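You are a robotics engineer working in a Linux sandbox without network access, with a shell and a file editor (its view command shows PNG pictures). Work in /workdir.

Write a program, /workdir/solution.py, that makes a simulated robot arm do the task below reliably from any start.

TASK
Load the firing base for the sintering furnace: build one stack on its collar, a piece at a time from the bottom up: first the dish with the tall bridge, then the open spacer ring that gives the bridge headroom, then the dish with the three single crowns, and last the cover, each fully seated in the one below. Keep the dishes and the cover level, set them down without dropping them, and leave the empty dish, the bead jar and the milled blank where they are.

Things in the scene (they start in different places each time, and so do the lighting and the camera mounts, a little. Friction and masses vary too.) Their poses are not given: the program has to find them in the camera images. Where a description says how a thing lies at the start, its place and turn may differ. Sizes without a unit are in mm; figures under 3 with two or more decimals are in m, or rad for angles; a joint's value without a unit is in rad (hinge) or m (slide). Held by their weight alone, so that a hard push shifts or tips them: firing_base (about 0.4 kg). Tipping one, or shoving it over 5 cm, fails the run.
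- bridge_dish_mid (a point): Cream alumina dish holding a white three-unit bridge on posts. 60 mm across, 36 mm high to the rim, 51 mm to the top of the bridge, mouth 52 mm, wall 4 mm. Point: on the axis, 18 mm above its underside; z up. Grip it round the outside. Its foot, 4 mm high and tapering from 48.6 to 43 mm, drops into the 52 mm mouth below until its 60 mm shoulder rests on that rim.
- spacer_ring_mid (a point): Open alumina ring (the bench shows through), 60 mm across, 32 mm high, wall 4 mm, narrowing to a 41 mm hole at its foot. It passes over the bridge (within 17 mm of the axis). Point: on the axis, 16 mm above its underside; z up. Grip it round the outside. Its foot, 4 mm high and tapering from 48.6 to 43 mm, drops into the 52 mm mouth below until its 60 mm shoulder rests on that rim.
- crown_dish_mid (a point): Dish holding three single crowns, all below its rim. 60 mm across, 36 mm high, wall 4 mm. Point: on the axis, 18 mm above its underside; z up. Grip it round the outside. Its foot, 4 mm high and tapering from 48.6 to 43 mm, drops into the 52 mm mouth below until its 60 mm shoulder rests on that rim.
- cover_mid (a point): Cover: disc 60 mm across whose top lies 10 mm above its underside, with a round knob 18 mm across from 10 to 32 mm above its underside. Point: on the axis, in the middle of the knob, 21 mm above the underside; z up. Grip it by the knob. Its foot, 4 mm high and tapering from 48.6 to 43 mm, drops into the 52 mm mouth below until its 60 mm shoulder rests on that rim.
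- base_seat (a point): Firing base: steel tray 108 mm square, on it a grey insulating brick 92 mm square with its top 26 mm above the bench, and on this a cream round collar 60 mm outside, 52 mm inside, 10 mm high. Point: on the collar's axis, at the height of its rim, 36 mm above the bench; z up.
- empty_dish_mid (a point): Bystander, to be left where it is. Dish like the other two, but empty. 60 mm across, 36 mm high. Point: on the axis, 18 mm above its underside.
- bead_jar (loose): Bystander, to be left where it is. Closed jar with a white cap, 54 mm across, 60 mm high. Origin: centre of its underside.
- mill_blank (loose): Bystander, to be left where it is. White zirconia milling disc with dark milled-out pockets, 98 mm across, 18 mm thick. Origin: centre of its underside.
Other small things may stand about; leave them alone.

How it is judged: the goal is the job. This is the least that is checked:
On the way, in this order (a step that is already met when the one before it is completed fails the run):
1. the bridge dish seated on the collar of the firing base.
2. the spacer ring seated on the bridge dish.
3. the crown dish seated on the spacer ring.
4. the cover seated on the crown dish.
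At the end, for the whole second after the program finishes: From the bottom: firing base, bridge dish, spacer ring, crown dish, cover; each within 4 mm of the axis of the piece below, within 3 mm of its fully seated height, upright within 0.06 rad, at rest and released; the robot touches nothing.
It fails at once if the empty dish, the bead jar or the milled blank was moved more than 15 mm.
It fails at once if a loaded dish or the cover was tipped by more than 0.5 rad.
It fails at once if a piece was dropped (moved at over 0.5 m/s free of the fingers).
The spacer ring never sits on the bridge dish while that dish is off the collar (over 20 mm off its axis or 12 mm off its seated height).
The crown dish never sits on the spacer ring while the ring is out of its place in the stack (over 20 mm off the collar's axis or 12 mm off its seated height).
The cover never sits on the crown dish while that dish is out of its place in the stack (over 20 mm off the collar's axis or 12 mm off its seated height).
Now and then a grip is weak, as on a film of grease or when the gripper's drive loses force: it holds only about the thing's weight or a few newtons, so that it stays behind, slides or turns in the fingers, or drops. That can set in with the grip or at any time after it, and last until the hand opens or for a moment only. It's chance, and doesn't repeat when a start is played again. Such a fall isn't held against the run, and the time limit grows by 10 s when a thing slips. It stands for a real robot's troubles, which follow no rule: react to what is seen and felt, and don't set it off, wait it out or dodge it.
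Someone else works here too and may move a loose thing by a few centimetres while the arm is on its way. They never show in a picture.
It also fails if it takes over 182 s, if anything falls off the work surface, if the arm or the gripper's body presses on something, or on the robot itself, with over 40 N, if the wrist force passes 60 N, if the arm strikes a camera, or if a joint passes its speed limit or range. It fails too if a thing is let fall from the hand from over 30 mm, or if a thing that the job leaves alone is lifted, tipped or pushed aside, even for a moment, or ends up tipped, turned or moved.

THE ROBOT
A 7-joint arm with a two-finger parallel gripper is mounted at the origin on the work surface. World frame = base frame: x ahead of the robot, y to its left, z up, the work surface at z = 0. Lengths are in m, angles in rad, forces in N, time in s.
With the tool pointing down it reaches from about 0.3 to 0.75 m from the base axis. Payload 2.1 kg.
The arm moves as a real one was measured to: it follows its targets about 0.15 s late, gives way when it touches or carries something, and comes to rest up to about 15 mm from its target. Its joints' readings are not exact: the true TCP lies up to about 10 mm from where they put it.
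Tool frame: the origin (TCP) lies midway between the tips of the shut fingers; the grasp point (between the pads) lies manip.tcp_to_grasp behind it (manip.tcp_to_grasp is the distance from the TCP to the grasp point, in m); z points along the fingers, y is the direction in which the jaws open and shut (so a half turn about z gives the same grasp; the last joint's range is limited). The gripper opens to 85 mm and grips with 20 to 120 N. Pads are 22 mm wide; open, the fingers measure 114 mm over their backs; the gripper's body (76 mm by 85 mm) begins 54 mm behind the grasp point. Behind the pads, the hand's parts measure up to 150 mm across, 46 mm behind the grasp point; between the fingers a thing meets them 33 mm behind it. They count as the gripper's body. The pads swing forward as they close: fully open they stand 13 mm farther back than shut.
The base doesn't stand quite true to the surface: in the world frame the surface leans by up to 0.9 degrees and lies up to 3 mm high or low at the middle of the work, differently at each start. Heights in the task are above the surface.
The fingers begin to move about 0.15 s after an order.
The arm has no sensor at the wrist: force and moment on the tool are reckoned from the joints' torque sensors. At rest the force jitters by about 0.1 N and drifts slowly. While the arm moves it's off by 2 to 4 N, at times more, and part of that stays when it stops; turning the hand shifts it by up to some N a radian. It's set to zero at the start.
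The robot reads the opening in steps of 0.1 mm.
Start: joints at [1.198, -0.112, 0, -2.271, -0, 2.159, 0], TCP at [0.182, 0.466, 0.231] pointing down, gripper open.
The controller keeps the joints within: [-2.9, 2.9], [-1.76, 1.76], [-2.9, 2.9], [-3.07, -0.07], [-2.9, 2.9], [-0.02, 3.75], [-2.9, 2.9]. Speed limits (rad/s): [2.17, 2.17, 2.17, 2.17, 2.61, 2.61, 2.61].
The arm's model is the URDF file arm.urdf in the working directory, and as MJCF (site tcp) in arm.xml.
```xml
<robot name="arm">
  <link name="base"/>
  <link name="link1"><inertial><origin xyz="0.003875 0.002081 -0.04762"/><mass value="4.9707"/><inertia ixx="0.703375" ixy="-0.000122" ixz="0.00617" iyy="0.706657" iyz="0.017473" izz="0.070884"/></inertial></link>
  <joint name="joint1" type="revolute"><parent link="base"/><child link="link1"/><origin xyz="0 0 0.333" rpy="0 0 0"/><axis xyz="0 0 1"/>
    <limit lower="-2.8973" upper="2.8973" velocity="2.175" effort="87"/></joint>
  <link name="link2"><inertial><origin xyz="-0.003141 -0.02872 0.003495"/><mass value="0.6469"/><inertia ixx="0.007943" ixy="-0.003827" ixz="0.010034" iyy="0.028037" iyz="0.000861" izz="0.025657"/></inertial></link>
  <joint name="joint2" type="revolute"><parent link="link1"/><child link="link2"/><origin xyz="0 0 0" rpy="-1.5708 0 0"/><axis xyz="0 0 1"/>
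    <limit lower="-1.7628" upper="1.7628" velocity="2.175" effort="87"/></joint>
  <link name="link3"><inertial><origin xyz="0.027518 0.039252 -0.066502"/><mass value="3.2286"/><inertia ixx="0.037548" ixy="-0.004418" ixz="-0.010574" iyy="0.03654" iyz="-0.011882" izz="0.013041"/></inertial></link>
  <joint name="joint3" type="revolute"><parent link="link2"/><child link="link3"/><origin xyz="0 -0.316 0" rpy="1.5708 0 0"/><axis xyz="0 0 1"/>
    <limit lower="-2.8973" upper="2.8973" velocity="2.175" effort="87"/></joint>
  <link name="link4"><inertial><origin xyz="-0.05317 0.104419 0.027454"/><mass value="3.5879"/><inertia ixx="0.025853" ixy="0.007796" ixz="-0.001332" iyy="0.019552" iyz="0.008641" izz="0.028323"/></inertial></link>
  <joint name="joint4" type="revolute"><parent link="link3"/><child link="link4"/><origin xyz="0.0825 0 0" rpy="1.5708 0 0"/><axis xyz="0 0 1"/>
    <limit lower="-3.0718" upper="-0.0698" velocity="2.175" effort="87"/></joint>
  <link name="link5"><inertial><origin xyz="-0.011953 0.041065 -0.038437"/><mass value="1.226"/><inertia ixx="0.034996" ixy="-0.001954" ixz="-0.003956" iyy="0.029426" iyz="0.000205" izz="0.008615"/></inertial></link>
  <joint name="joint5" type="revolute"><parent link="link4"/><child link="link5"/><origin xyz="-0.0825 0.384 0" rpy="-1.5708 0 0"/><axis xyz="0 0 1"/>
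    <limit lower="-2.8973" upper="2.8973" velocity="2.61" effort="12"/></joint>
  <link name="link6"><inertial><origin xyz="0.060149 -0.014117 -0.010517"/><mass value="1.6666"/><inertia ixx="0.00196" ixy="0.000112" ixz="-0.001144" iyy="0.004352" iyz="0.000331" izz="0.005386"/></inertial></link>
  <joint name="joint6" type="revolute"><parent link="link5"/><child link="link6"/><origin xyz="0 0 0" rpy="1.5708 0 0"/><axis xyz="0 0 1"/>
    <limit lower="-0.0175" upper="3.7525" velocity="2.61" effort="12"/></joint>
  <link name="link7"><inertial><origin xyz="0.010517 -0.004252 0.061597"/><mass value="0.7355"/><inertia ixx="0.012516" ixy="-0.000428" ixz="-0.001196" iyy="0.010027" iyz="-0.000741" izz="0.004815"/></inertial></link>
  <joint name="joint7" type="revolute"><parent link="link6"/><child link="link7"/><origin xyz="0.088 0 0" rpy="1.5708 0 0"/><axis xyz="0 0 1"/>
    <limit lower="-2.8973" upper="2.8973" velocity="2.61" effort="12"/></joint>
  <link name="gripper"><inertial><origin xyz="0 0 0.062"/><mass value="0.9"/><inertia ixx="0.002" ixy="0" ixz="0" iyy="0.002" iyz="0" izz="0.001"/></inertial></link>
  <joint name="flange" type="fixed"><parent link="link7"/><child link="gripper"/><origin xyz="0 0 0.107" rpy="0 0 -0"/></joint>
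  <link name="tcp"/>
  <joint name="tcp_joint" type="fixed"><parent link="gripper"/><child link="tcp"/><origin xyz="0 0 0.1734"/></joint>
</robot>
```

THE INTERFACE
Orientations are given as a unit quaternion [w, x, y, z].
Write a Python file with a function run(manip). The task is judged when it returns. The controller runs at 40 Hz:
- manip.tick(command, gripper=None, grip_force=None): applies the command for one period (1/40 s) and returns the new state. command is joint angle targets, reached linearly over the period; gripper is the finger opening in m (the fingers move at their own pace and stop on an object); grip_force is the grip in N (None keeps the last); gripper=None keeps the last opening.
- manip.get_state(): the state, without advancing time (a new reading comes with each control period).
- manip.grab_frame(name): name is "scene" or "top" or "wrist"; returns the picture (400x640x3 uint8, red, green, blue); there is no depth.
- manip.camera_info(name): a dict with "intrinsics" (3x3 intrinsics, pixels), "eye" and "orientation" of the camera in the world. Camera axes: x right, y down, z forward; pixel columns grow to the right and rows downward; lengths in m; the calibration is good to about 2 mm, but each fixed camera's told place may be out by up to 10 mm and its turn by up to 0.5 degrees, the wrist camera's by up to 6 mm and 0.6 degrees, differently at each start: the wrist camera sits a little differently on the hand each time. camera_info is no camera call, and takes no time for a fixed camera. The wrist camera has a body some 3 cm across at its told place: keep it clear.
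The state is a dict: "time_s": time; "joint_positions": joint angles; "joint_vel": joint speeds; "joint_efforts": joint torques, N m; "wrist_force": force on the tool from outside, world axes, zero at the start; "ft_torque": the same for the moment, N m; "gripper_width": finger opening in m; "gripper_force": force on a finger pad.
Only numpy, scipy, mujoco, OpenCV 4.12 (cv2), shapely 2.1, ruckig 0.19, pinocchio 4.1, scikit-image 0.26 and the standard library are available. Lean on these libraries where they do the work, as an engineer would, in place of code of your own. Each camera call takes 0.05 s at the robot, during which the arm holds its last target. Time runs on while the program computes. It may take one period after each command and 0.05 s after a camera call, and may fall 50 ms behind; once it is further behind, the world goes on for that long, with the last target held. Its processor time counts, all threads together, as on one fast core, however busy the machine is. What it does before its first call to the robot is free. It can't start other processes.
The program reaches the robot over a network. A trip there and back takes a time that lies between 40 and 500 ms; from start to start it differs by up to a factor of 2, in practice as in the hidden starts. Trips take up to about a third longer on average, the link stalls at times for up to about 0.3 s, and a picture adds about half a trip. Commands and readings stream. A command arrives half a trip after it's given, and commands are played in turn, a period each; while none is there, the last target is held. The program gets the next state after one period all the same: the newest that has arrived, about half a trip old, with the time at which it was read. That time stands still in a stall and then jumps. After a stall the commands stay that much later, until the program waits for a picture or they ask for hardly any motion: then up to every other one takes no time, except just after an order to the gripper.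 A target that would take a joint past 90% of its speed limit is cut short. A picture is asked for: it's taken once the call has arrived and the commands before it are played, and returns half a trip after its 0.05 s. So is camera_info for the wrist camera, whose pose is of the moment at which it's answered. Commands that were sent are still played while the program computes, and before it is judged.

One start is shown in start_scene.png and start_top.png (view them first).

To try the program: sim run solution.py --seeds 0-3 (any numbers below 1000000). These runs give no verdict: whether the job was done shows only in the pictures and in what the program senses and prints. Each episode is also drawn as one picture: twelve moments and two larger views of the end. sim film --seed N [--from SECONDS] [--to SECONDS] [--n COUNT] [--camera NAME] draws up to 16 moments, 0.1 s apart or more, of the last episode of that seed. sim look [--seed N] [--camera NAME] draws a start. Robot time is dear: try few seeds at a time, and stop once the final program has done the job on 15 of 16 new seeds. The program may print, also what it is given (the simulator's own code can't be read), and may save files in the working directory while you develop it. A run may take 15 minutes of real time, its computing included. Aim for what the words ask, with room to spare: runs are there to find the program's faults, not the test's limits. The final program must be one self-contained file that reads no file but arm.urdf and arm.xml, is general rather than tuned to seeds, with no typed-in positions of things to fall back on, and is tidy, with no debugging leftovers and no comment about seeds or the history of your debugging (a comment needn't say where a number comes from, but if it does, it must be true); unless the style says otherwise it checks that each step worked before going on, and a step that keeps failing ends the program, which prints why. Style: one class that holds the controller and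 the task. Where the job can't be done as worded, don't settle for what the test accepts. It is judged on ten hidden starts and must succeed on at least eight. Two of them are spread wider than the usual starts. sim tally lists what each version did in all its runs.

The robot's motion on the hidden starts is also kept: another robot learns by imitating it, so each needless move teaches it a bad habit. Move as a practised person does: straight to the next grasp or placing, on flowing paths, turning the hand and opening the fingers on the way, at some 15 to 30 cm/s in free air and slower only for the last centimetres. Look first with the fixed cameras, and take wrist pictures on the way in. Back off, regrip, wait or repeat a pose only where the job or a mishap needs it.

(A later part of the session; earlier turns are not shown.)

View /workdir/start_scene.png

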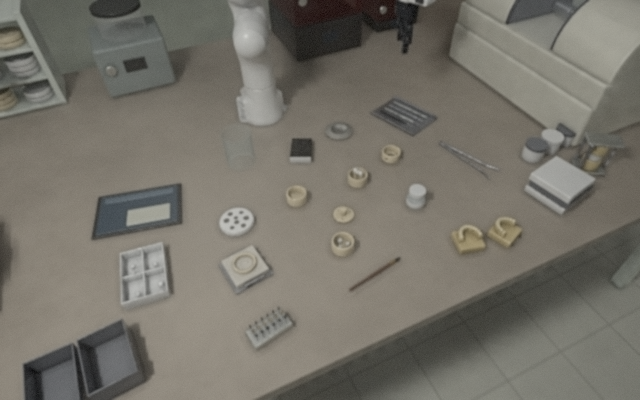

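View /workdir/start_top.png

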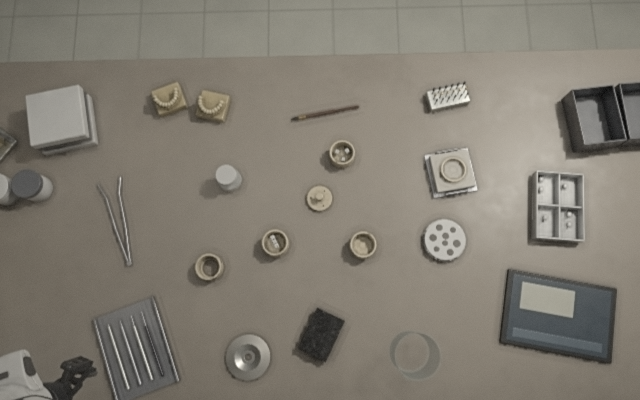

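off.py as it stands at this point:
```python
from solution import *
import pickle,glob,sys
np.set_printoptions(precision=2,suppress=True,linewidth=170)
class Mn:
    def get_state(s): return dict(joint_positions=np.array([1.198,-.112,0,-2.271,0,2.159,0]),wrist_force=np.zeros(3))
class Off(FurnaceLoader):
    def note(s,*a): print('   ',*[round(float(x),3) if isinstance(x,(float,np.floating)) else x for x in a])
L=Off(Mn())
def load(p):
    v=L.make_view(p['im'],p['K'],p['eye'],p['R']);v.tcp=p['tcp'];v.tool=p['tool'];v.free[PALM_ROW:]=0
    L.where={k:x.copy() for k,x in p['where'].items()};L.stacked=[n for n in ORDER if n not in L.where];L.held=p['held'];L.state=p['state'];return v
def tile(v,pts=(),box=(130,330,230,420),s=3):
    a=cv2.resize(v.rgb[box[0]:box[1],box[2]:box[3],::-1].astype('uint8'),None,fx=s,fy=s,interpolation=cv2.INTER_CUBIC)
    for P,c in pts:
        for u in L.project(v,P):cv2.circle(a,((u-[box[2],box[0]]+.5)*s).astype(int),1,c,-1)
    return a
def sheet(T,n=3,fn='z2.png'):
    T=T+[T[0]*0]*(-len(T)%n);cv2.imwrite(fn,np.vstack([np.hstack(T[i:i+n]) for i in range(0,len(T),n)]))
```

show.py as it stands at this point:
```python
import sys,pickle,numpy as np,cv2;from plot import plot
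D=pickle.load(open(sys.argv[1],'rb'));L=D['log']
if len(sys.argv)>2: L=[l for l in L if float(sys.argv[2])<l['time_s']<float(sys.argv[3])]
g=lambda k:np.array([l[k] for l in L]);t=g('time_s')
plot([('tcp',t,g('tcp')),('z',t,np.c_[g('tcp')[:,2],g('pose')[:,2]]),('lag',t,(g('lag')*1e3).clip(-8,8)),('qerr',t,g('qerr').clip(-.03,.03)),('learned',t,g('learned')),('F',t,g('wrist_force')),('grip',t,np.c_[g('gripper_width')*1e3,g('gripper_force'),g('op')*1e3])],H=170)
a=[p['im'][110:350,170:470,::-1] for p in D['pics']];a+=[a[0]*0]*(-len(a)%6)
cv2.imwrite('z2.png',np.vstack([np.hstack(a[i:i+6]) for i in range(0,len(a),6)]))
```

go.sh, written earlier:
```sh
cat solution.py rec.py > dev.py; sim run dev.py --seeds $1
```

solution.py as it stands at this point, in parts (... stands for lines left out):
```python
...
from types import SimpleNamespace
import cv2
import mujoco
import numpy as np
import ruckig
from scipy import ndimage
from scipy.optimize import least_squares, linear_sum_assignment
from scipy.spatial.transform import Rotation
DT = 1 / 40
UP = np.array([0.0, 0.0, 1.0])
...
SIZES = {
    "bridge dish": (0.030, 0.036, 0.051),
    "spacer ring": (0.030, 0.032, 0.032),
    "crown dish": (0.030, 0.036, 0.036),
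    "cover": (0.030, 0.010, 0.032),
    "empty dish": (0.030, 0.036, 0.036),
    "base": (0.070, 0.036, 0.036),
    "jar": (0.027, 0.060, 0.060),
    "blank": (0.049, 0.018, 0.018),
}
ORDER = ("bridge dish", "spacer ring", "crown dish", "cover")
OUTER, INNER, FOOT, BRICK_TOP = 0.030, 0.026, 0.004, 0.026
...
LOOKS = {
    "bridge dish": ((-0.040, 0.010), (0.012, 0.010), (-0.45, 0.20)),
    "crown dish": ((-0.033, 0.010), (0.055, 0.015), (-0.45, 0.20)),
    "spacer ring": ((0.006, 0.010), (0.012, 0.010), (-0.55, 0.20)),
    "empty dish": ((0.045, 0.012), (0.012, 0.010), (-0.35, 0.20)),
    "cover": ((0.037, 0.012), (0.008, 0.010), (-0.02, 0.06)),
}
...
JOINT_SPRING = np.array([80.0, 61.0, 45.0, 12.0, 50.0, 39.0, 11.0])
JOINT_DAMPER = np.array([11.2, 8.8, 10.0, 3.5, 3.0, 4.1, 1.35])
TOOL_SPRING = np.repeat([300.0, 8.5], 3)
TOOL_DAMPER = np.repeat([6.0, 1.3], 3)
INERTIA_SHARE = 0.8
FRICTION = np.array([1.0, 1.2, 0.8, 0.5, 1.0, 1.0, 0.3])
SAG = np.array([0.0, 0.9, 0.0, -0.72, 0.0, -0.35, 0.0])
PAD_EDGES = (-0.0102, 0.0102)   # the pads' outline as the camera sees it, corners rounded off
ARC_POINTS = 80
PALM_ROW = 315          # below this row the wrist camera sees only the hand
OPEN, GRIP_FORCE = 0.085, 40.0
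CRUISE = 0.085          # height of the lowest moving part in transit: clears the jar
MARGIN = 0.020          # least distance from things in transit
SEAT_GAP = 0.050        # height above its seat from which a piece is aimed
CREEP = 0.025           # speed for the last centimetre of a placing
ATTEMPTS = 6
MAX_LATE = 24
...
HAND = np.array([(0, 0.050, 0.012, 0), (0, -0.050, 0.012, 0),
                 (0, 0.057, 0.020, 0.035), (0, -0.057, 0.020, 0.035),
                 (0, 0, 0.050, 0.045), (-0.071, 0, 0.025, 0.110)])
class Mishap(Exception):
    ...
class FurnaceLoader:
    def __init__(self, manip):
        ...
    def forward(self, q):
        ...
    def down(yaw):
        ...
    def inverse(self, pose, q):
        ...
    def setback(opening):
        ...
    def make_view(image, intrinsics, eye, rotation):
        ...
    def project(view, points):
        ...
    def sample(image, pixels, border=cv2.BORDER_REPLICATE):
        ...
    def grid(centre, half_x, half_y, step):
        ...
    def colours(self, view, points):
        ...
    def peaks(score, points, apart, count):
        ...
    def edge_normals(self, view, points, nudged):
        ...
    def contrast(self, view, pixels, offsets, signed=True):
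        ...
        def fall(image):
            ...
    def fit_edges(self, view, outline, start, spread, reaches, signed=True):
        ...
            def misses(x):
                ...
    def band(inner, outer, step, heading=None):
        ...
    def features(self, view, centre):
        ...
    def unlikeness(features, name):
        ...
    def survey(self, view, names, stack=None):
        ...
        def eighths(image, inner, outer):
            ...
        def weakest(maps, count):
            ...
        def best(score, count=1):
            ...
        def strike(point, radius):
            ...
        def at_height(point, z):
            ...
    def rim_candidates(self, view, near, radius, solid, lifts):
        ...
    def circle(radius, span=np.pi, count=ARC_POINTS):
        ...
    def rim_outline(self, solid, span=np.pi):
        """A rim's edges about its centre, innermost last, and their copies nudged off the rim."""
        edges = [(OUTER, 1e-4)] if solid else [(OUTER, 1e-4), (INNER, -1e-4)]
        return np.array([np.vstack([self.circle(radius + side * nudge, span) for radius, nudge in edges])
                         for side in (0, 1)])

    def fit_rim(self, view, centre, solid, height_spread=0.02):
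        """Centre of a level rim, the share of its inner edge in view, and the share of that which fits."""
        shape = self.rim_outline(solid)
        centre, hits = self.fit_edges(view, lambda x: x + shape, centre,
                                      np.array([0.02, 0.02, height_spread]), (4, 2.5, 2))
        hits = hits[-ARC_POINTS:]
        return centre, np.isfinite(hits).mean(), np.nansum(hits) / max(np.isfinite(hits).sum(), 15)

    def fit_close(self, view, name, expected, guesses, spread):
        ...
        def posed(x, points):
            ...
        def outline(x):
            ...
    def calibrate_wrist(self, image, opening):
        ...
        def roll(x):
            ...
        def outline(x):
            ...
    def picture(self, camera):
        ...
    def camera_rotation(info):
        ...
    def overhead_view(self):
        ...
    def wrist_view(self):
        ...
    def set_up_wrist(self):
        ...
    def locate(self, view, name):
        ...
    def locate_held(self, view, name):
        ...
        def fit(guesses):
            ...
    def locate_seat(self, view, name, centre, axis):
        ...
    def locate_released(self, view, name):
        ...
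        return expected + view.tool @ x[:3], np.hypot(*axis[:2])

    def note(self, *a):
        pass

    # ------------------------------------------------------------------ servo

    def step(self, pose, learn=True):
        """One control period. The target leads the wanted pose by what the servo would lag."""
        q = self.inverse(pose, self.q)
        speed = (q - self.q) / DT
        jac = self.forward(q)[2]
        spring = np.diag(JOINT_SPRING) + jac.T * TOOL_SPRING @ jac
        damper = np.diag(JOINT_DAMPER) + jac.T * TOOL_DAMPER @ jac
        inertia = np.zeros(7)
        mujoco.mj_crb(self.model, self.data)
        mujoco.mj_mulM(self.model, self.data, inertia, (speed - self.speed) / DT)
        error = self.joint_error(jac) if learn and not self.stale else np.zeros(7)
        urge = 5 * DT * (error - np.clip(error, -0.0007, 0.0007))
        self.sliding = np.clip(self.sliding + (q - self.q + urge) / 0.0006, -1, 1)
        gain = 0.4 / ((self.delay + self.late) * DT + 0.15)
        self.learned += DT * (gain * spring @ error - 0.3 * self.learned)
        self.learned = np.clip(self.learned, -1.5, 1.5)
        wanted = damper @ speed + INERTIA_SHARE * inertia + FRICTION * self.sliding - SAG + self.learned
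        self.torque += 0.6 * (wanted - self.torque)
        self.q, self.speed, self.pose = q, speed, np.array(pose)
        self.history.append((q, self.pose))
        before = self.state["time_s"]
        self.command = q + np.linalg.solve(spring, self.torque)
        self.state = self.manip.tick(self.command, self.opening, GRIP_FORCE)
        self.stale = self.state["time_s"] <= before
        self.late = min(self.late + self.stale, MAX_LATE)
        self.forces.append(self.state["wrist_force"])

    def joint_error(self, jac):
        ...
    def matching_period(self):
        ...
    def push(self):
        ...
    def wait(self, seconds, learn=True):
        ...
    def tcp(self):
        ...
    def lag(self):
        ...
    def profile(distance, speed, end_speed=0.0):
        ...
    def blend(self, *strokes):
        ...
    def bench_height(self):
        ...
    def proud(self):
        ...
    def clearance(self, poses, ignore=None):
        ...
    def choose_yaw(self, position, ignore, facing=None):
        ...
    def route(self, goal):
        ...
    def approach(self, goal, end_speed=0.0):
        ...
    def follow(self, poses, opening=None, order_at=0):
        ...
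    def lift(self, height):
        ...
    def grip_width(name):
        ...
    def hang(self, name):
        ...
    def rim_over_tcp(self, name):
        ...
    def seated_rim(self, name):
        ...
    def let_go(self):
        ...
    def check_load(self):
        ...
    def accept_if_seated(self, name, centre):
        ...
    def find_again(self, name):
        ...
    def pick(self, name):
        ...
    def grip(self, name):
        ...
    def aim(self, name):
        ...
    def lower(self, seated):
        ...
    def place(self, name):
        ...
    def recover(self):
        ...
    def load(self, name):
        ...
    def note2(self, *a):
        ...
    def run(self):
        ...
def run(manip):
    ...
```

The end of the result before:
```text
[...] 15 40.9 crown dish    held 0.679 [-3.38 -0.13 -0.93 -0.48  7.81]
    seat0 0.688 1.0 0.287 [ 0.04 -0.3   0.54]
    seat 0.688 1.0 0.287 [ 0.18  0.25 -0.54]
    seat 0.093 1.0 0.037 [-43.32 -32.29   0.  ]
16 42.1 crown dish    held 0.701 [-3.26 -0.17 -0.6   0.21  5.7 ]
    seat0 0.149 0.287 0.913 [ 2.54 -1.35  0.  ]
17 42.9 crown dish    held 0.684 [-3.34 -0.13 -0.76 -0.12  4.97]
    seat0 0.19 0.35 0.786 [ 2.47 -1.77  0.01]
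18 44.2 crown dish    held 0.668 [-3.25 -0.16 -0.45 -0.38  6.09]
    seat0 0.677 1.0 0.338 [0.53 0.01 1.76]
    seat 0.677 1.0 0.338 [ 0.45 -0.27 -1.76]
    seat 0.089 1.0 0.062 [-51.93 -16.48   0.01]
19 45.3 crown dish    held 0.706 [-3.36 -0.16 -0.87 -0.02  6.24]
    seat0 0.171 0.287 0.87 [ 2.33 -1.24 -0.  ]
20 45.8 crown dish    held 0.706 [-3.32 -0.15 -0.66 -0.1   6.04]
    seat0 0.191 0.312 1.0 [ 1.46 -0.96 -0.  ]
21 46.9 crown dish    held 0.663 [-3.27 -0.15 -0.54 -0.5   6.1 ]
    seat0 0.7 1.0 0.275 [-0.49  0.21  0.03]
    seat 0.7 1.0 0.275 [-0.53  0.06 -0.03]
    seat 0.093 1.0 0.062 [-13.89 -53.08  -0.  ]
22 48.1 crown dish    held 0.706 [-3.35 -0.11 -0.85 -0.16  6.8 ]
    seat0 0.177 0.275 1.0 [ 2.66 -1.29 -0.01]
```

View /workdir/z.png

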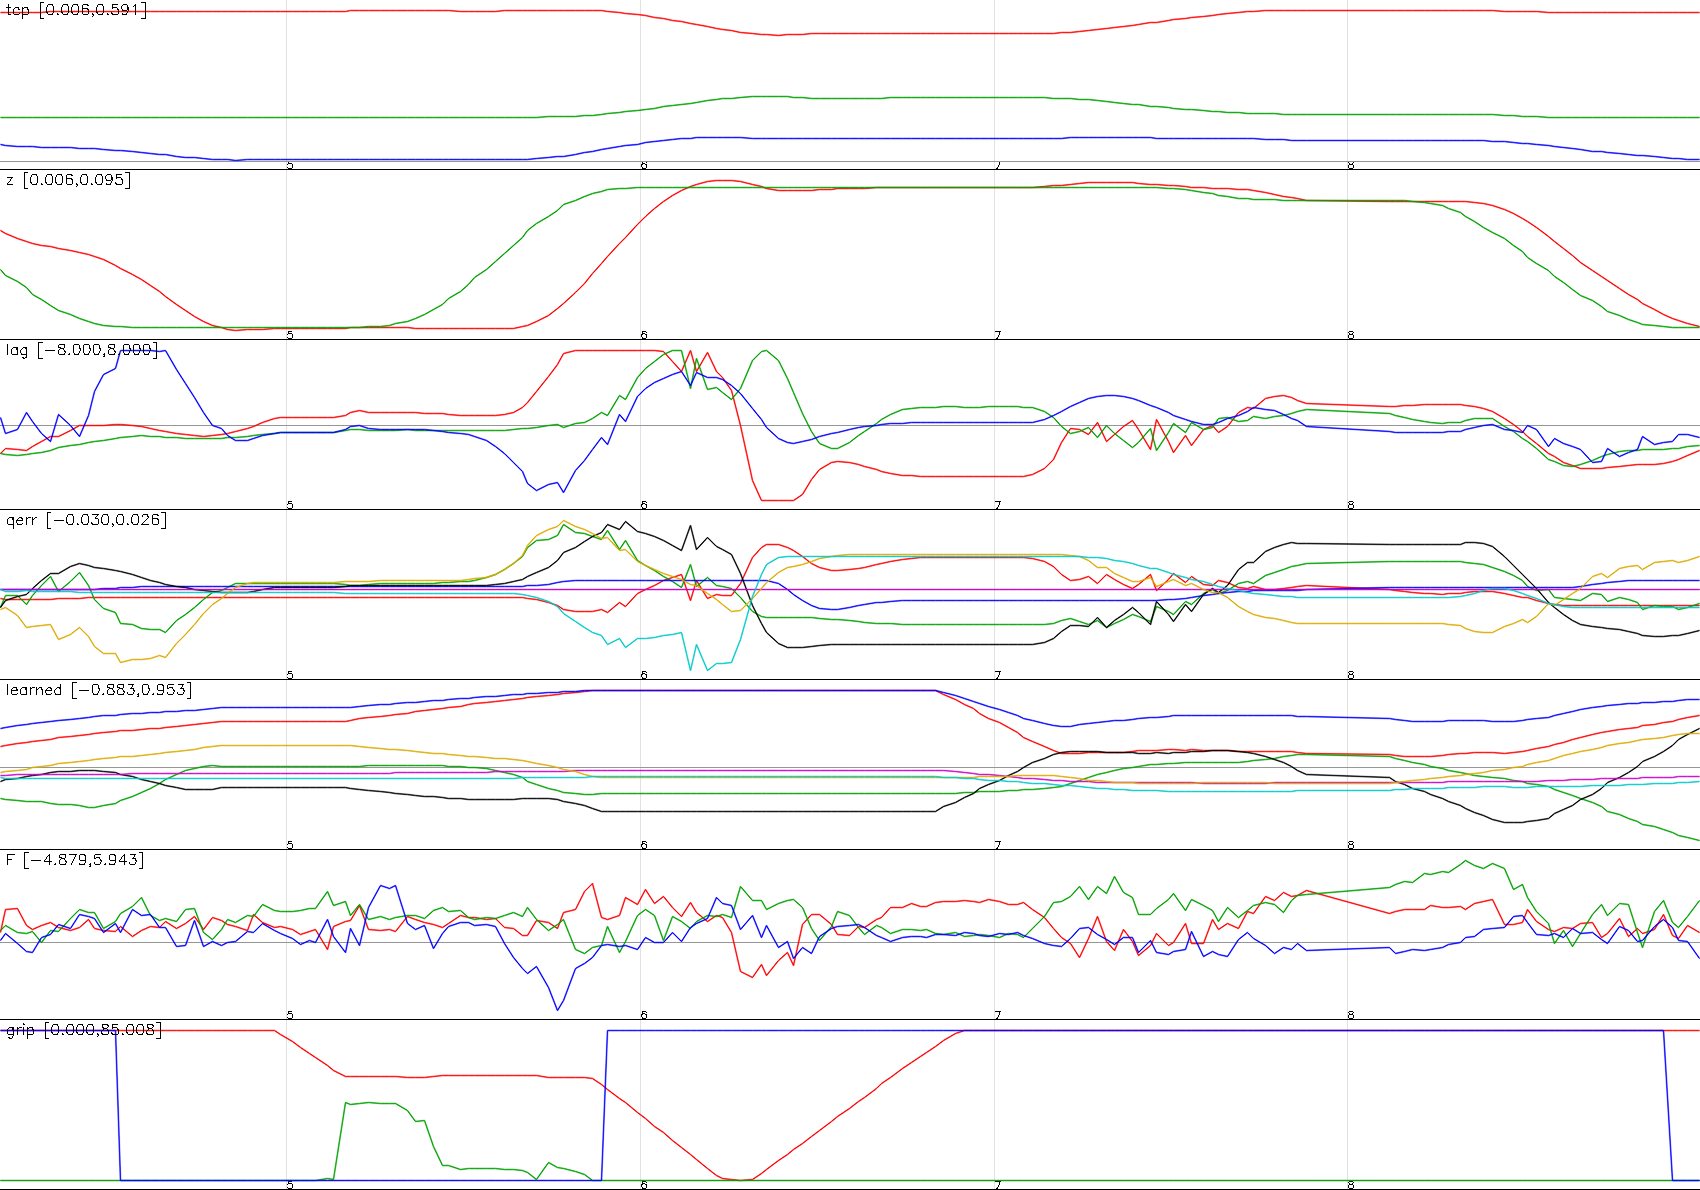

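```bash
cd /workdir; python - <<'E'
s=open('solution.py').read()
def rep(a,b):
    global s
    assert a in s,a
    s=s.replace(a,b)
rep('''        hits = hits[-ARC_POINTS:]
        return centre, np.isfinite(hits).mean(), np.nansum(hits) / max(np.isfinite(hits).sum(), 15)
''','''        hits = hits.reshape(-1, ARC_POINTS)
        seen = np.isfinite(hits)
        return centre, seen.mean(), np.max(np.nansum(hits, 1) / np.maximum(seen.sum(1), 15))
''')
rep("the share of its inner edge in view, and the share of that which fits.","the share of it in view, and the share of its better edge that fits.")
rep("about its centre, innermost last, and","about its centre, and")
open('solution.py','w').write(s)
r=open('rec.py').read().replace("        def step(s","""        def note2(s,d):
            if d[2]<.0055 and cur.get('z',1)>=.0055: s.note('entry',d*1e3)
            cur['z']=d[2]
        def step(s""")
open('rec.py','w').write(r)
E
sh go.sh 6-8
```

```text
seed 6: ran (60.38 s, 1.48 s of it while the program computed)
  peaks (forces smoothed over 0.04 s; joint_speed as a share of its limit): {'wrist_N': 13.93, 'joint_speed': 0.62}
  printed:
    5.2 locate bridge dish 0.693 0.938 [-0.056  0.008 -0.282] [ 2.61  -6.458  2.888]
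    6.5 grip 16 0.06 41.812 [2.027 0.431 0.697]
    8.6 held 0.674 [-2.423 -0.395  0.71  -0.471 13.225]
    8.6 seat 0.585 0.688 0.982 [-1.42  -1.882  1.286]
    10.2 entry [-1.428  0.423  5.317]
    10.5 contact [-0.268  0.173  1.994] [-0.268  0.173  2.744] [-1.293  1.068  5.61 ] 1.45
    11.3 released 0.642 [  0.666  -0.506  -0.98   -9.408 -12.003] 0.085
    13.5 locate spacer ring 0.72 0.887 [ 0.015  0.007 -0.421] [1.866 5.539 2.432]
    14.9 grip 17 0.058 42.873 [ 0.304 -0.338 -2.882]
    16.8 held 0.676 [-1.154 -0.086 -3.359  0.139 17.46 ]
    16.8 seat0 0.361 0.581 0.63 [0.054 2.617 0.017]
    19.2 entry [-0.349 -0.213  5.026]
    19.5 contact [-0.059 -0.477  2.169] [-0.059 -0.477  2.294] [0.579 0.279 6.291] 1.05
    20.4 released 0.658 [ 1.6    0.334 -0.607 -2.487 -4.834] 0.085
    22.9 locate crown dish 0.707 0.925 [-0.037  0.1   -0.352] [5.676 2.51  2.481]
    24.2 grip 16 0.059 40.342 [ 1.234  0.684 -0.228]
    26.4 held 0.661 [-2.621 -0.279 -0.752 -0.736 10.97 ]
    26.4 seat0 0.333 0.55 0.535 [-1.931  3.921  0.016]
    26.4 seat 0.339 0.55 0.535 [-3.168 -2.979 -0.019]
    26.4 seat 0.12 0.863 0.167 [-13.849 -58.739   0.013]
    27.6 held 0.699 [-2.626 -0.218 -0.929 -0.648 10.147]
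    27.6 seat0 0.664 1.0 0.9 [-1.832  3.322  3.307]
    29.3 entry [-1.506 -0.023  5.421]
    29.5 contact [-0.142 -0.154  2.16 ] [-0.142 -0.154  2.285] [-0.924  0.313  4.263] 1.475
    30.3 released 0.566 [ 1.374 -0.313 -0.405  6.718 10.97 ] 0.085
    32.9 locate cover 0.846 1.0 [ 0.049  0.008 -0.099] [2.819 1.082 2.611]
    32.9 locate cover 0.214 0.237 [-0.     0.002 -0.031] [57.826 11.802 -6.65 ]
    32.9 locate cover 0.213 0.175 [-0.006  0.004  0.052] [-30.181 -54.176   4.587]
    32.9 locate cover 0.204 0.125 [-0.003  0.002  0.018] [ -2.075 -61.903   4.418]
    cover: it was not where it was expected
    41.0 locate cover 0.844 1.0 [ 0.047  0.005 -0.067] [ 0.998 -1.652  1.04 ]
    42.3 grip 18 0.016 21.149 [0.943 0.832 1.642]
    44.7 held 0.767 [  1.265   0.001  -0.276  -0.003 261.174]
    44.7 seat0 0.441 0.619 0.837 [-1.851  3.215  0.008]
    46.0 entry [-1.421  2.438  5.118]
    46.8 contact [0.863 0.96  1.624] [0.863 0.96  2.374] [-1.86  -0.457  4.909] 1.075
    47.6 released 0.658 [  -0.535   -0.975   -3.196 -107.756   55.23 ] 0.081
    48.7 grip 28 0.016 39.198 [ 0.362 -0.137  0.09 ]
    cover: it did not sit true
    49.9 held 0.817 [ -0.544  -0.085   7.244   0.011 238.716]
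    49.9 seat0 0.325 0.525 0.683 [1.042 1.29  0.006]
    51.2 entry [-1.472  2.967  5.322]
    52.1 entry [ 0.794 -0.724  5.255]
    52.3 contact [ 0.374 -0.631  1.759] [ 0.374 -0.631  2.509] [ 1.682 -1.208  6.513] 0.65
    53.1 released 0.55 [  -1.708   -0.065   -5.102 -133.89     1.857] 0.08
    54.2 grip 28 0.016 39.037 [-0.328 -0.084 -0.022]
    cover: it did not sit true
    55.4 held 0.783 [  1.921   0.264   3.103   0.033 266.294]
    55.4 seat0 0.39 0.594 0.766 [ 0.81   0.931 -0.013]
    56.8 entry [-2.524  0.709  4.523]
    57.1 contact [0.079 2.019 1.768] [0.079 2.019 2.518] [-0.665 -0.984  4.051] 1.5
    58.0 released 0.6 [-0.905 -1.633 -2.251  1.973  0.912] 0.084
    The stack is complete
    delay 9
    data/run_1799224026.92.pkl
seed 7: ran (36.42 s, 0.76 s of it while the program computed)
  peaks (forces smoothed over 0.04 s; joint_speed as a share of its limit): {'wrist_N': 10.05, 'joint_speed': 0.55}
  printed:
    3.7 locate bridge dish 0.77 1.0 [-0.054  0.006 -0.491] [ 7.835 -2.278  1.747]
    4.9 grip 13 0.06 42.773 [ 1.302 -0.407 -0.535]
    7.3 held 0.637 [-0.789 -0.008  0.899  0.369 34.183]
    7.3 seat 0.617 0.762 0.968 [-4.599 -7.37  -3.384]
    8.8 entry [-0.602  0.175  5.346]
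    9.1 contact [ 0.393 -0.041  1.86 ] [ 0.393 -0.041  2.61 ] [-0.605  2.592  4.312] 1.5
    9.7 released 0.605 [-0.373 -0.247 -2.745  8.276 16.18 ] 0.085
    11.7 locate spacer ring 0.817 0.988 [ 0.002  0.007 -0.639] [ 1.322 -2.555  0.719]
    13.0 grip 16 0.058 49.072 [ 1.717 -0.858  0.308]
    14.7 held 0.66 [-3.97  -0.117  1.688  0.023 29.686]
    14.7 seat0 0.235 0.519 0.575 [-0.584  3.573  0.02 ]
    14.7 seat 0.235 0.519 0.575 [-0.383 -3.6   -0.018]
    14.7 seat 0.125 0.775 0.29 [-25.721  -1.324  -0.006]
    15.8 held 0.7 [-4.014 -0.153  1.622 -0.009 32.813]
    15.8 seat0 0.588 1.0 0.7 [0.54  3.484 2.559]
    17.8 entry [-1.121  0.501  4.845]
    18.2 contact [-0.524  0.181 -0.235] [-0.524  0.181  2.39 ] [-1.823  0.976  6.763] 1.5
    18.9 released 0.615 [-1.335 -0.192 -0.99   3.27  30.758] 0.085
    20.6 locate crown dish 0.8 0.988 [-0.049  0.114 -0.539] [-3.763 -2.891 -1.713]
    21.8 grip 14 0.058 42.763 [ 0.432 -0.681 -1.642]
    23.5 held 0.605 [-2.693  0.031 -1.908  7.326 21.028]
    23.5 seat0 0.279 0.55 0.644 [0.217 2.477 0.018]
    24.7 entry [-1.031  0.344  4.997]
    25.1 contact [-0.373 -0.149 -1.181] [-0.373 -0.149  2.694] [ 0.958 -0.898  7.743] 1.5
    25.8 released 0.595 [-0.29   0.544  1.435  5.169 44.938] 0.085
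    27.8 locate cover 0.864 1.0 [ 0.03   0.018 -0.05 ] [-6.449 -4.741  2.065]
    29.1 grip 16 0.016 38.989 [2.359 2.299 2.785]
    30.8 held 0.75 [ 0.226 -0.055  1.699  0.123 26.711]
    30.8 seat0 0.267 0.481 0.622 [1.877 2.828 0.01 ]
    32.1 entry [-1.533  0.4    4.652]
    32.4 contact [-0.699 -0.044  1.263] [-0.699 -0.044  2.638] [-1.322  1.613  6.514] 1.5
    33.0 released 0.483 [-0.899  0.29  -1.001  2.764 -3.132] 0.074
    cover: it is not seen on its seat
    34.1 locate cover 0.753 0.85 [ 0.034  0.019 -0.024] [-0.252 -1.953  2.309]
    The stack is complete
    delay 6
    data/run_1799223998.93.pkl
seed 8: ran (52.13 s, 0.73 s of it while the program computed)
  peaks (forces smoothed over 0.04 s; joint_speed as a share of its limit): {'wrist_N': 14.68, 'joint_speed': 0.57}; upsets: ['bridge_dish was moved 16 mm at 4.8 s']
  printed:
    5.6 locate bridge dish 0.803 0.988 [-0.056  0.003 -0.342] [ 7.739  9.23  -0.201]
    7.0 grip 17 0.058 43.648 [ 0.712 -2.393  2.803]
    8.8 held 0.8 [  2.027   0.068   1.5    -0.577 -10.579]
    8.8 seat 0.657 0.762 1.0 [ -7.782 -11.908  -0.859]
    10.5 entry [0.211 0.627 4.965]
    10.6 contact [0.491 0.572 1.232] [0.491 0.572 0.107] [-1.469  0.932  9.044] 1.5
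    11.4 released 0.742 [  0.501  -0.58   -1.222   9.973 -41.868] 0.085
    14.7 locate spacer ring 0.801 0.938 [ 0.014  0.014 -0.703] [-3.596 -8.705 -0.695]
    16.1 grip 19 0.058 43.593 [-0.14   2.036  1.769]
    19.1 held 0.683 [ 1.085  0.038  1.03  -0.081 31.122]
    19.1 seat0 0.427 0.525 0.976 [0.098 2.517 0.003]
    21.0 entry [-1.123  0.155  5.308]
    21.4 contact [-0.285 -0.241 -0.433] [-0.285 -0.241  2.817] [-0.876 -0.28   5.391] 1.5
    22.2 released 0.702 [  0.005   0.846  -1.659 -25.39    5.714] 0.085
    24.5 locate crown dish 0.795 0.95 [-0.051  0.105 -0.577] [ -6.116 -11.122  -0.511]
    25.9 grip 16 0.059 21.984 [0.752 2.356 1.249]
    28.0 held 0.762 [-0.147  0.001 -1.17  -0.624 12.139]
    28.0 seat0 0.407 0.512 0.897 [-1.196  2.087  0.046]
    29.3 entry [-1.707  0.437  5.292]
    29.7 contact [-0.533 -0.154  0.298] [-0.533 -0.154  2.298] [-1.551 -0.629  6.869] 1.5
    30.6 released 0.793 [  0.328   0.431   1.254  -5.396 -40.807] 0.085
    33.5 locate cover 0.848 1.0 [ 0.045  0.008 -0.025] [-3.25  -6.74   1.625]
    34.9 grip 19 0.016 38.859 [3.039 1.128 0.758]
    37.7 held 0.8 [ -3.772   0.197   1.5     0.    236.595]
    37.7 seat0 0.407 0.525 0.951 [-0.864  3.274  0.018]
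    39.0 entry [-2.367  1.004  4.901]
    39.3 contact [-0.493  0.062  0.659] [-0.493  0.062  2.659] [-2.182  0.917  5.538] 1.5
    40.3 released 0.675 [-0.492  0.26  -1.234 -1.84  55.817] 0.085
    41.4 grip 27 0.016 33.88 [0.487 0.112 0.145]
    cover: it did not sit true
    42.6 held 0.825 [ -1.196   0.323   1.462   0.046 238.924]
    42.6 seat0 0.395 0.512 0.85 [1.862 1.006 0.009]
    43.8 entry [-2.604  0.592  5.045]
    44.3 contact [-0.364  0.753  0.098] [-0.364  0.753  2.723] [-1.849  2.233  6.526] 1.4
    45.1 released 0.75 [ -0.306  -0.585  -1.689   1.41  170.384] 0.084
    46.1 grip 28 0.016 39.05 [ 0.685 -0.09  -0.569]
    cover: it did not sit true
    47.2 held 0.775 [ -1.7     0.302   0.912   0.045 230.576]
    47.2 seat0 0.405 0.525 0.886 [-0.345  0.294  0.024]
    48.5 entry [-2.455  0.468  5.345]
    48.9 contact [-0.451  0.15   0.245] [-0.451  0.15   2.558] [-2.729 -1.021  7.159] 1.5
    49.8 released 0.675 [-0.51   0.101 -0.49  -4.222  5.486] 0.084
    The stack is complete
    delay 9
    data/run_1799224014.37.pkl
seed 6 drawn, picture: /workdir/pics/film_11_6.png
seed 7 drawn, picture: /workdir/pics/film_11_7.png
seed 8 drawn, picture: /workdir/pics/film_11_8.png
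3 run
```

```bash
cd /workdir; cat > t17.py <<'E'
from off import *
T=[]
for f in sys.argv[1:]:
    D=pickle.load(open(f,'rb'))
    for i,p in enumerate(D['pics']):
        v=load(p)
        if len(L.stacked)==3 and v.tcp[2]>.1:T.append(tile(v,box=(150,340,225,415),s=2))
sheet(T,5)
E
python t17.py data/run_1799224026.92.pkl data/run_1799223998.93.pkl data/run_1799224014.37.pkl; cp z2.png za.png; python show.py data/run_1799223998.93.pkl 0 20
```

View /workdir/za.png

View /workdir/z.png

View /workdir/pics/film_11_7.png

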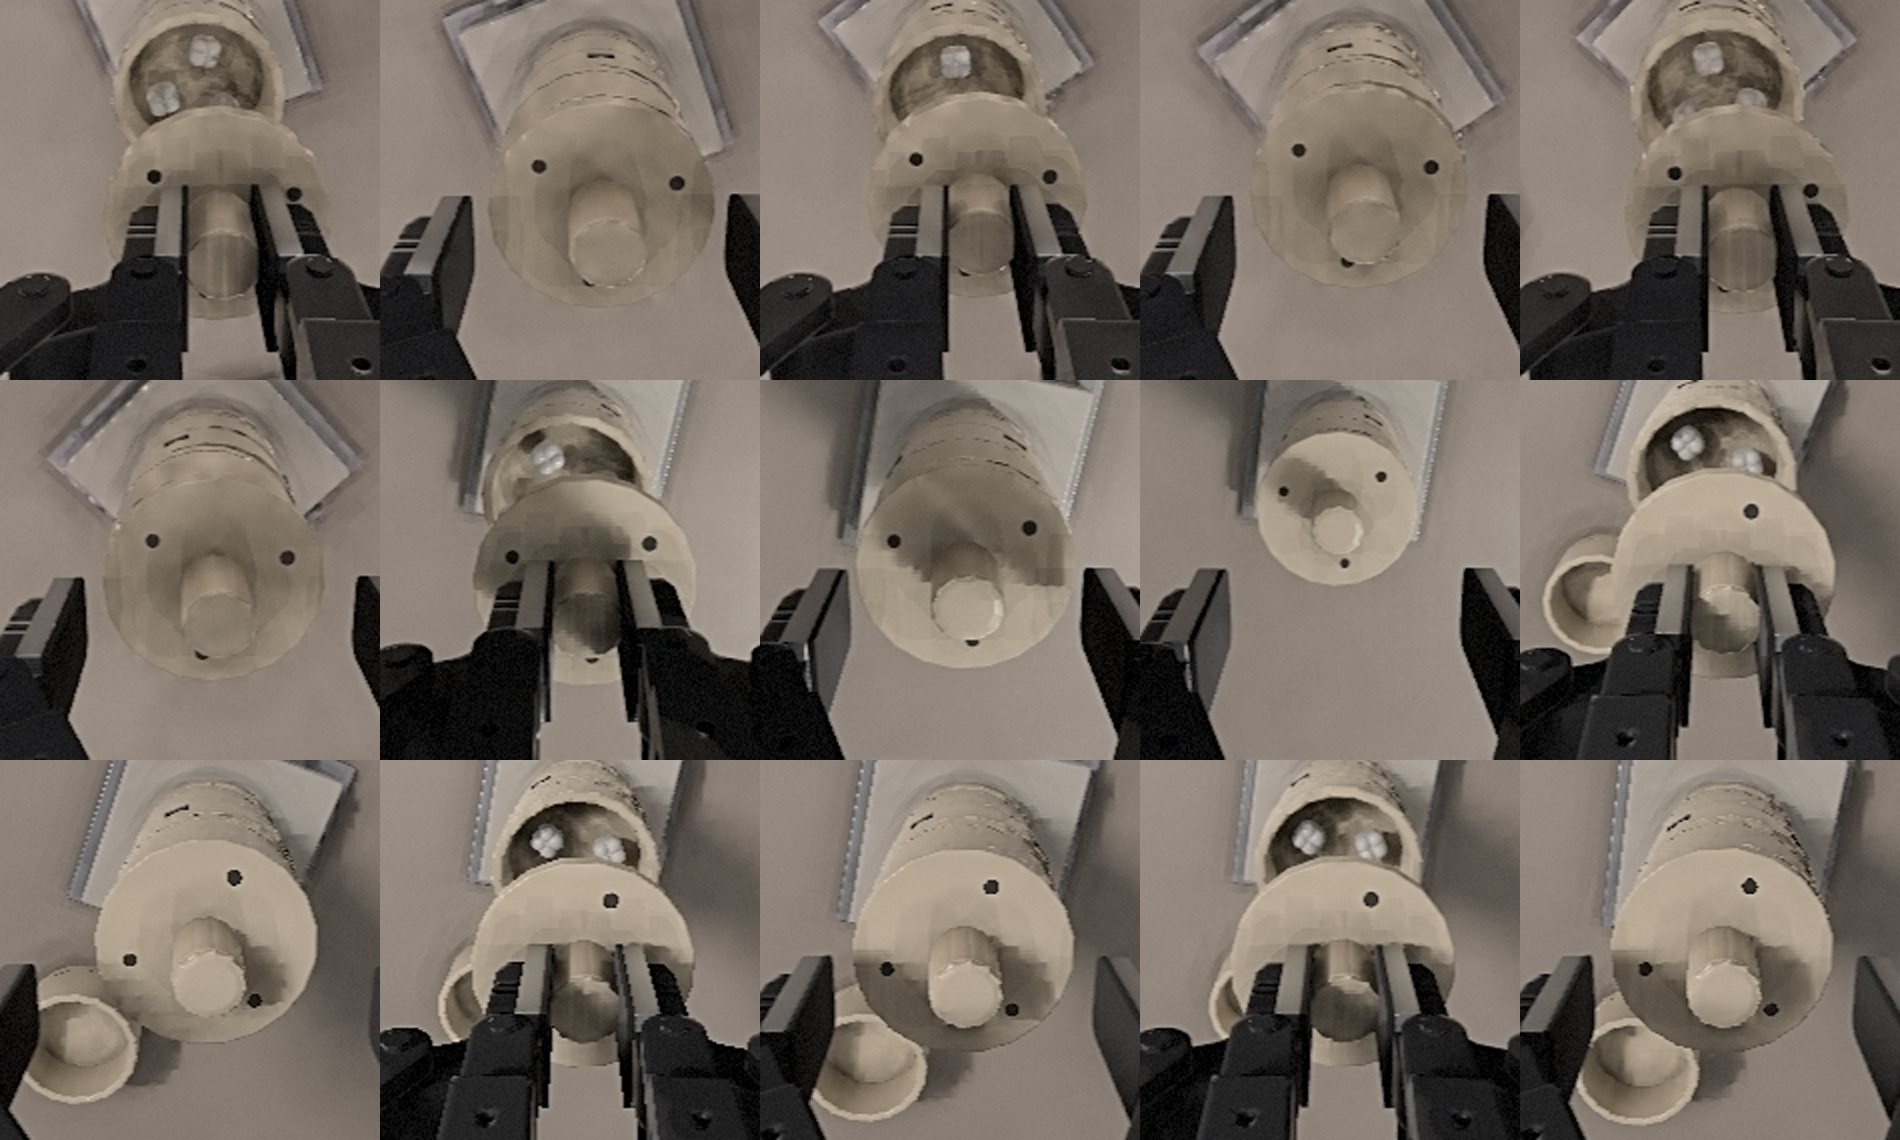

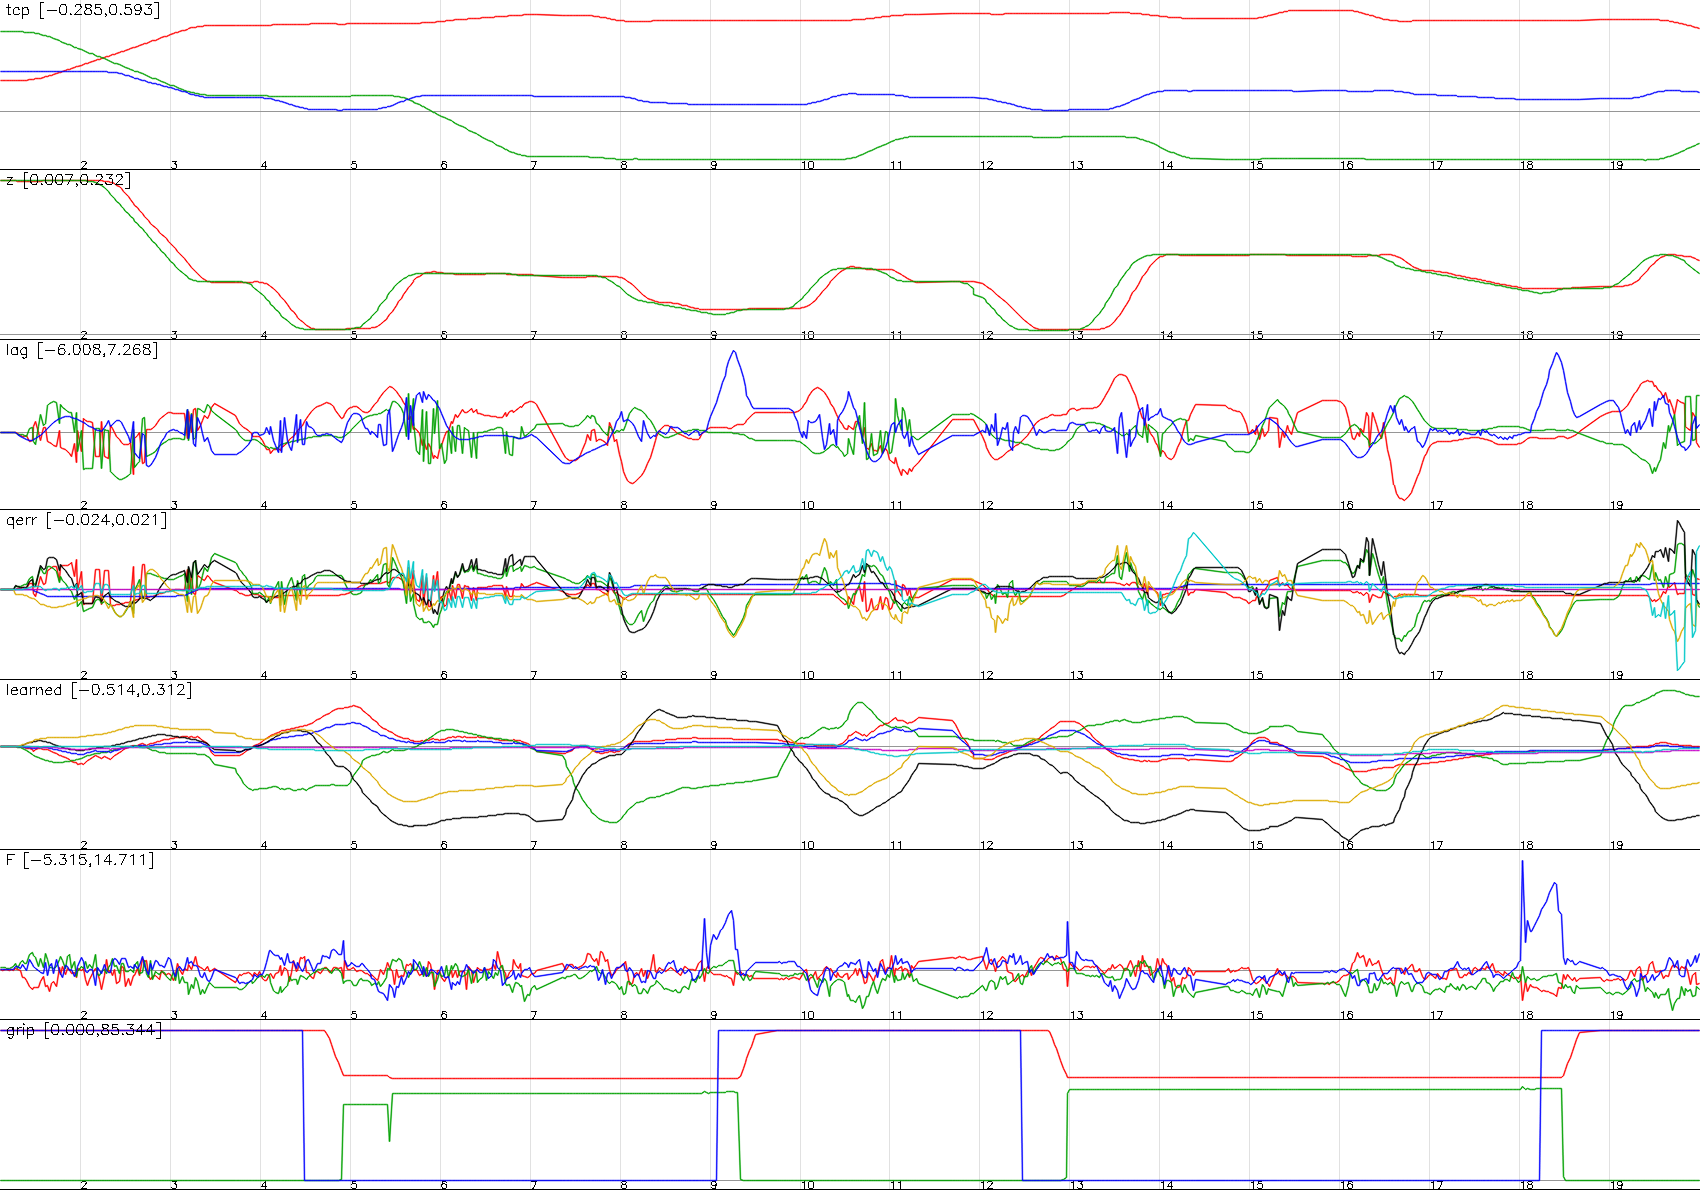

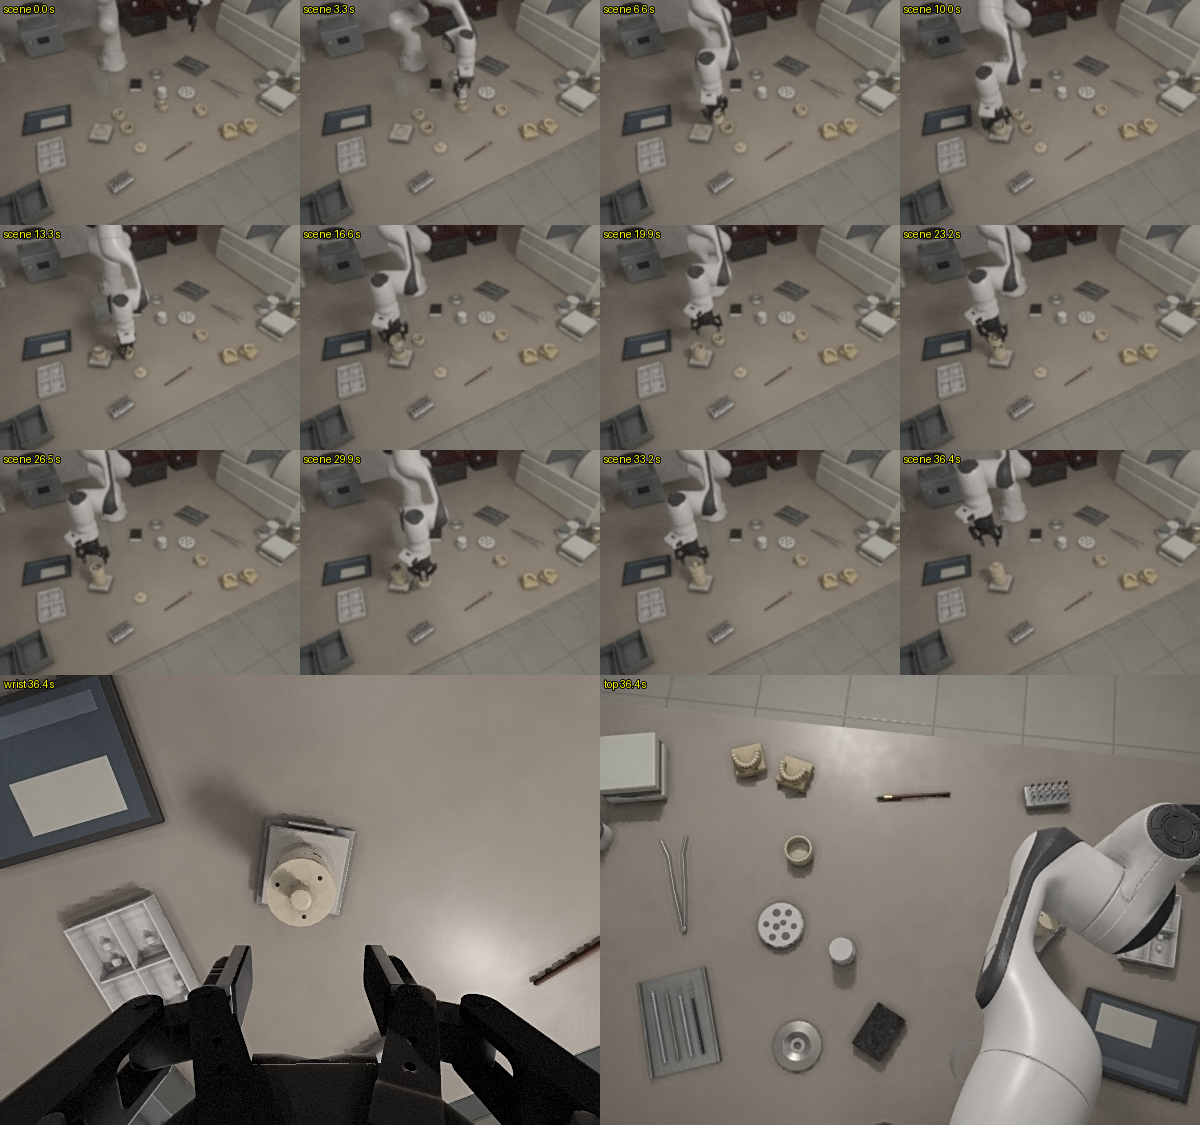

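```bash
cd /workdir; cat > t18.py <<'E'
from off import *
L.note=lambda *a:None
for f in sys.argv[1:]:
    D=pickle.load(open(f,'rb'));obs=[];ids={}
    for p in D['pics']:
        v=load(p);cur=[n for n in ORDER if n in L.where][0]
        for n in list(LOOKS)+['base']:
            if n not in L.where or n==L.held: continue
            if n==cur and np.linalg.norm(L.where[n]-L.seated_rim(n))<.03: continue
            u=L.project(v,L.where[n])
            if not(50<u[0]<590 and 40<u[1]<250):continue
            c=L.rim_candidates(v,L.where[n],.025,n=='cover',(-.01,0,.01))
            if not c or c[0][0]<.55: continue
            x,vis,q=L.fit_rim(v,c[0][1],n=='cover')
            if q>.85: obs.append((ids.setdefault(n+str(len(L.stacked))*(n=='base'),(len(ids),x))[0],p['state']['joint_positions'],v.tool.T@(x-v.tcp)))
    def res(x):
        r=[]
        for k,q,o in obs:
            p,Rt,_=L.forward(q+x[:7]);r.append(p+Rt@Rotation.from_rotvec([*x[7:9],0]).apply(o)-x[9:].reshape(-1,3)[k])
        return np.r_[np.ravel(r)*1e3,x[:7]/.03,x[7:9]/.02]
    x0=np.r_[np.zeros(9),np.ravel([b for a,b in ids.values()])]
    r=least_squares(res,x0,loss='soft_l1');print(len(obs),len(ids),np.std(r.fun[:-9].reshape(-1,3),0),r.x[:9]*1e3,(np.sqrt(np.diag(np.linalg.pinv(r.jac.T@r.jac)))[:9]*500).round())
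E
python t18.py data/run_1799223595.11.pkl data/run_1799224026.92.pkl data/run_1799223998.93.pkl data/run_1799224014.37.pkl
```

```text
9 7 [0.3  0.68 0.06] [-0.36  0.37  0.15 -1.97 -6.01 -2.01 -2.07  0.13  0.12] [15. 15. 15. 14. 14. 14. 14. 10.  8.]
7 5 [0.52 0.61 0.45] [ 0.19 -5.48 12.95 -6.92 18.05  7.75 13.09 -6.6   6.27] [15. 15. 16. 12. 13. 11. 14.  8.  9.]
8 4 [0.71 0.4  0.37] [  0.07 -18.97 -11.9  -29.81  23.8    2.76   6.37  -4.91  -9.24] [15. 16. 15. 10.  9. 10. 12.  8.  9.]
5 5 [0. 0. 0.] [0. 0. 0. 0. 0. 0. 0. 0. 0.] [15. 15. 15. 15. 15. 15. 15. 10. 10.]
```

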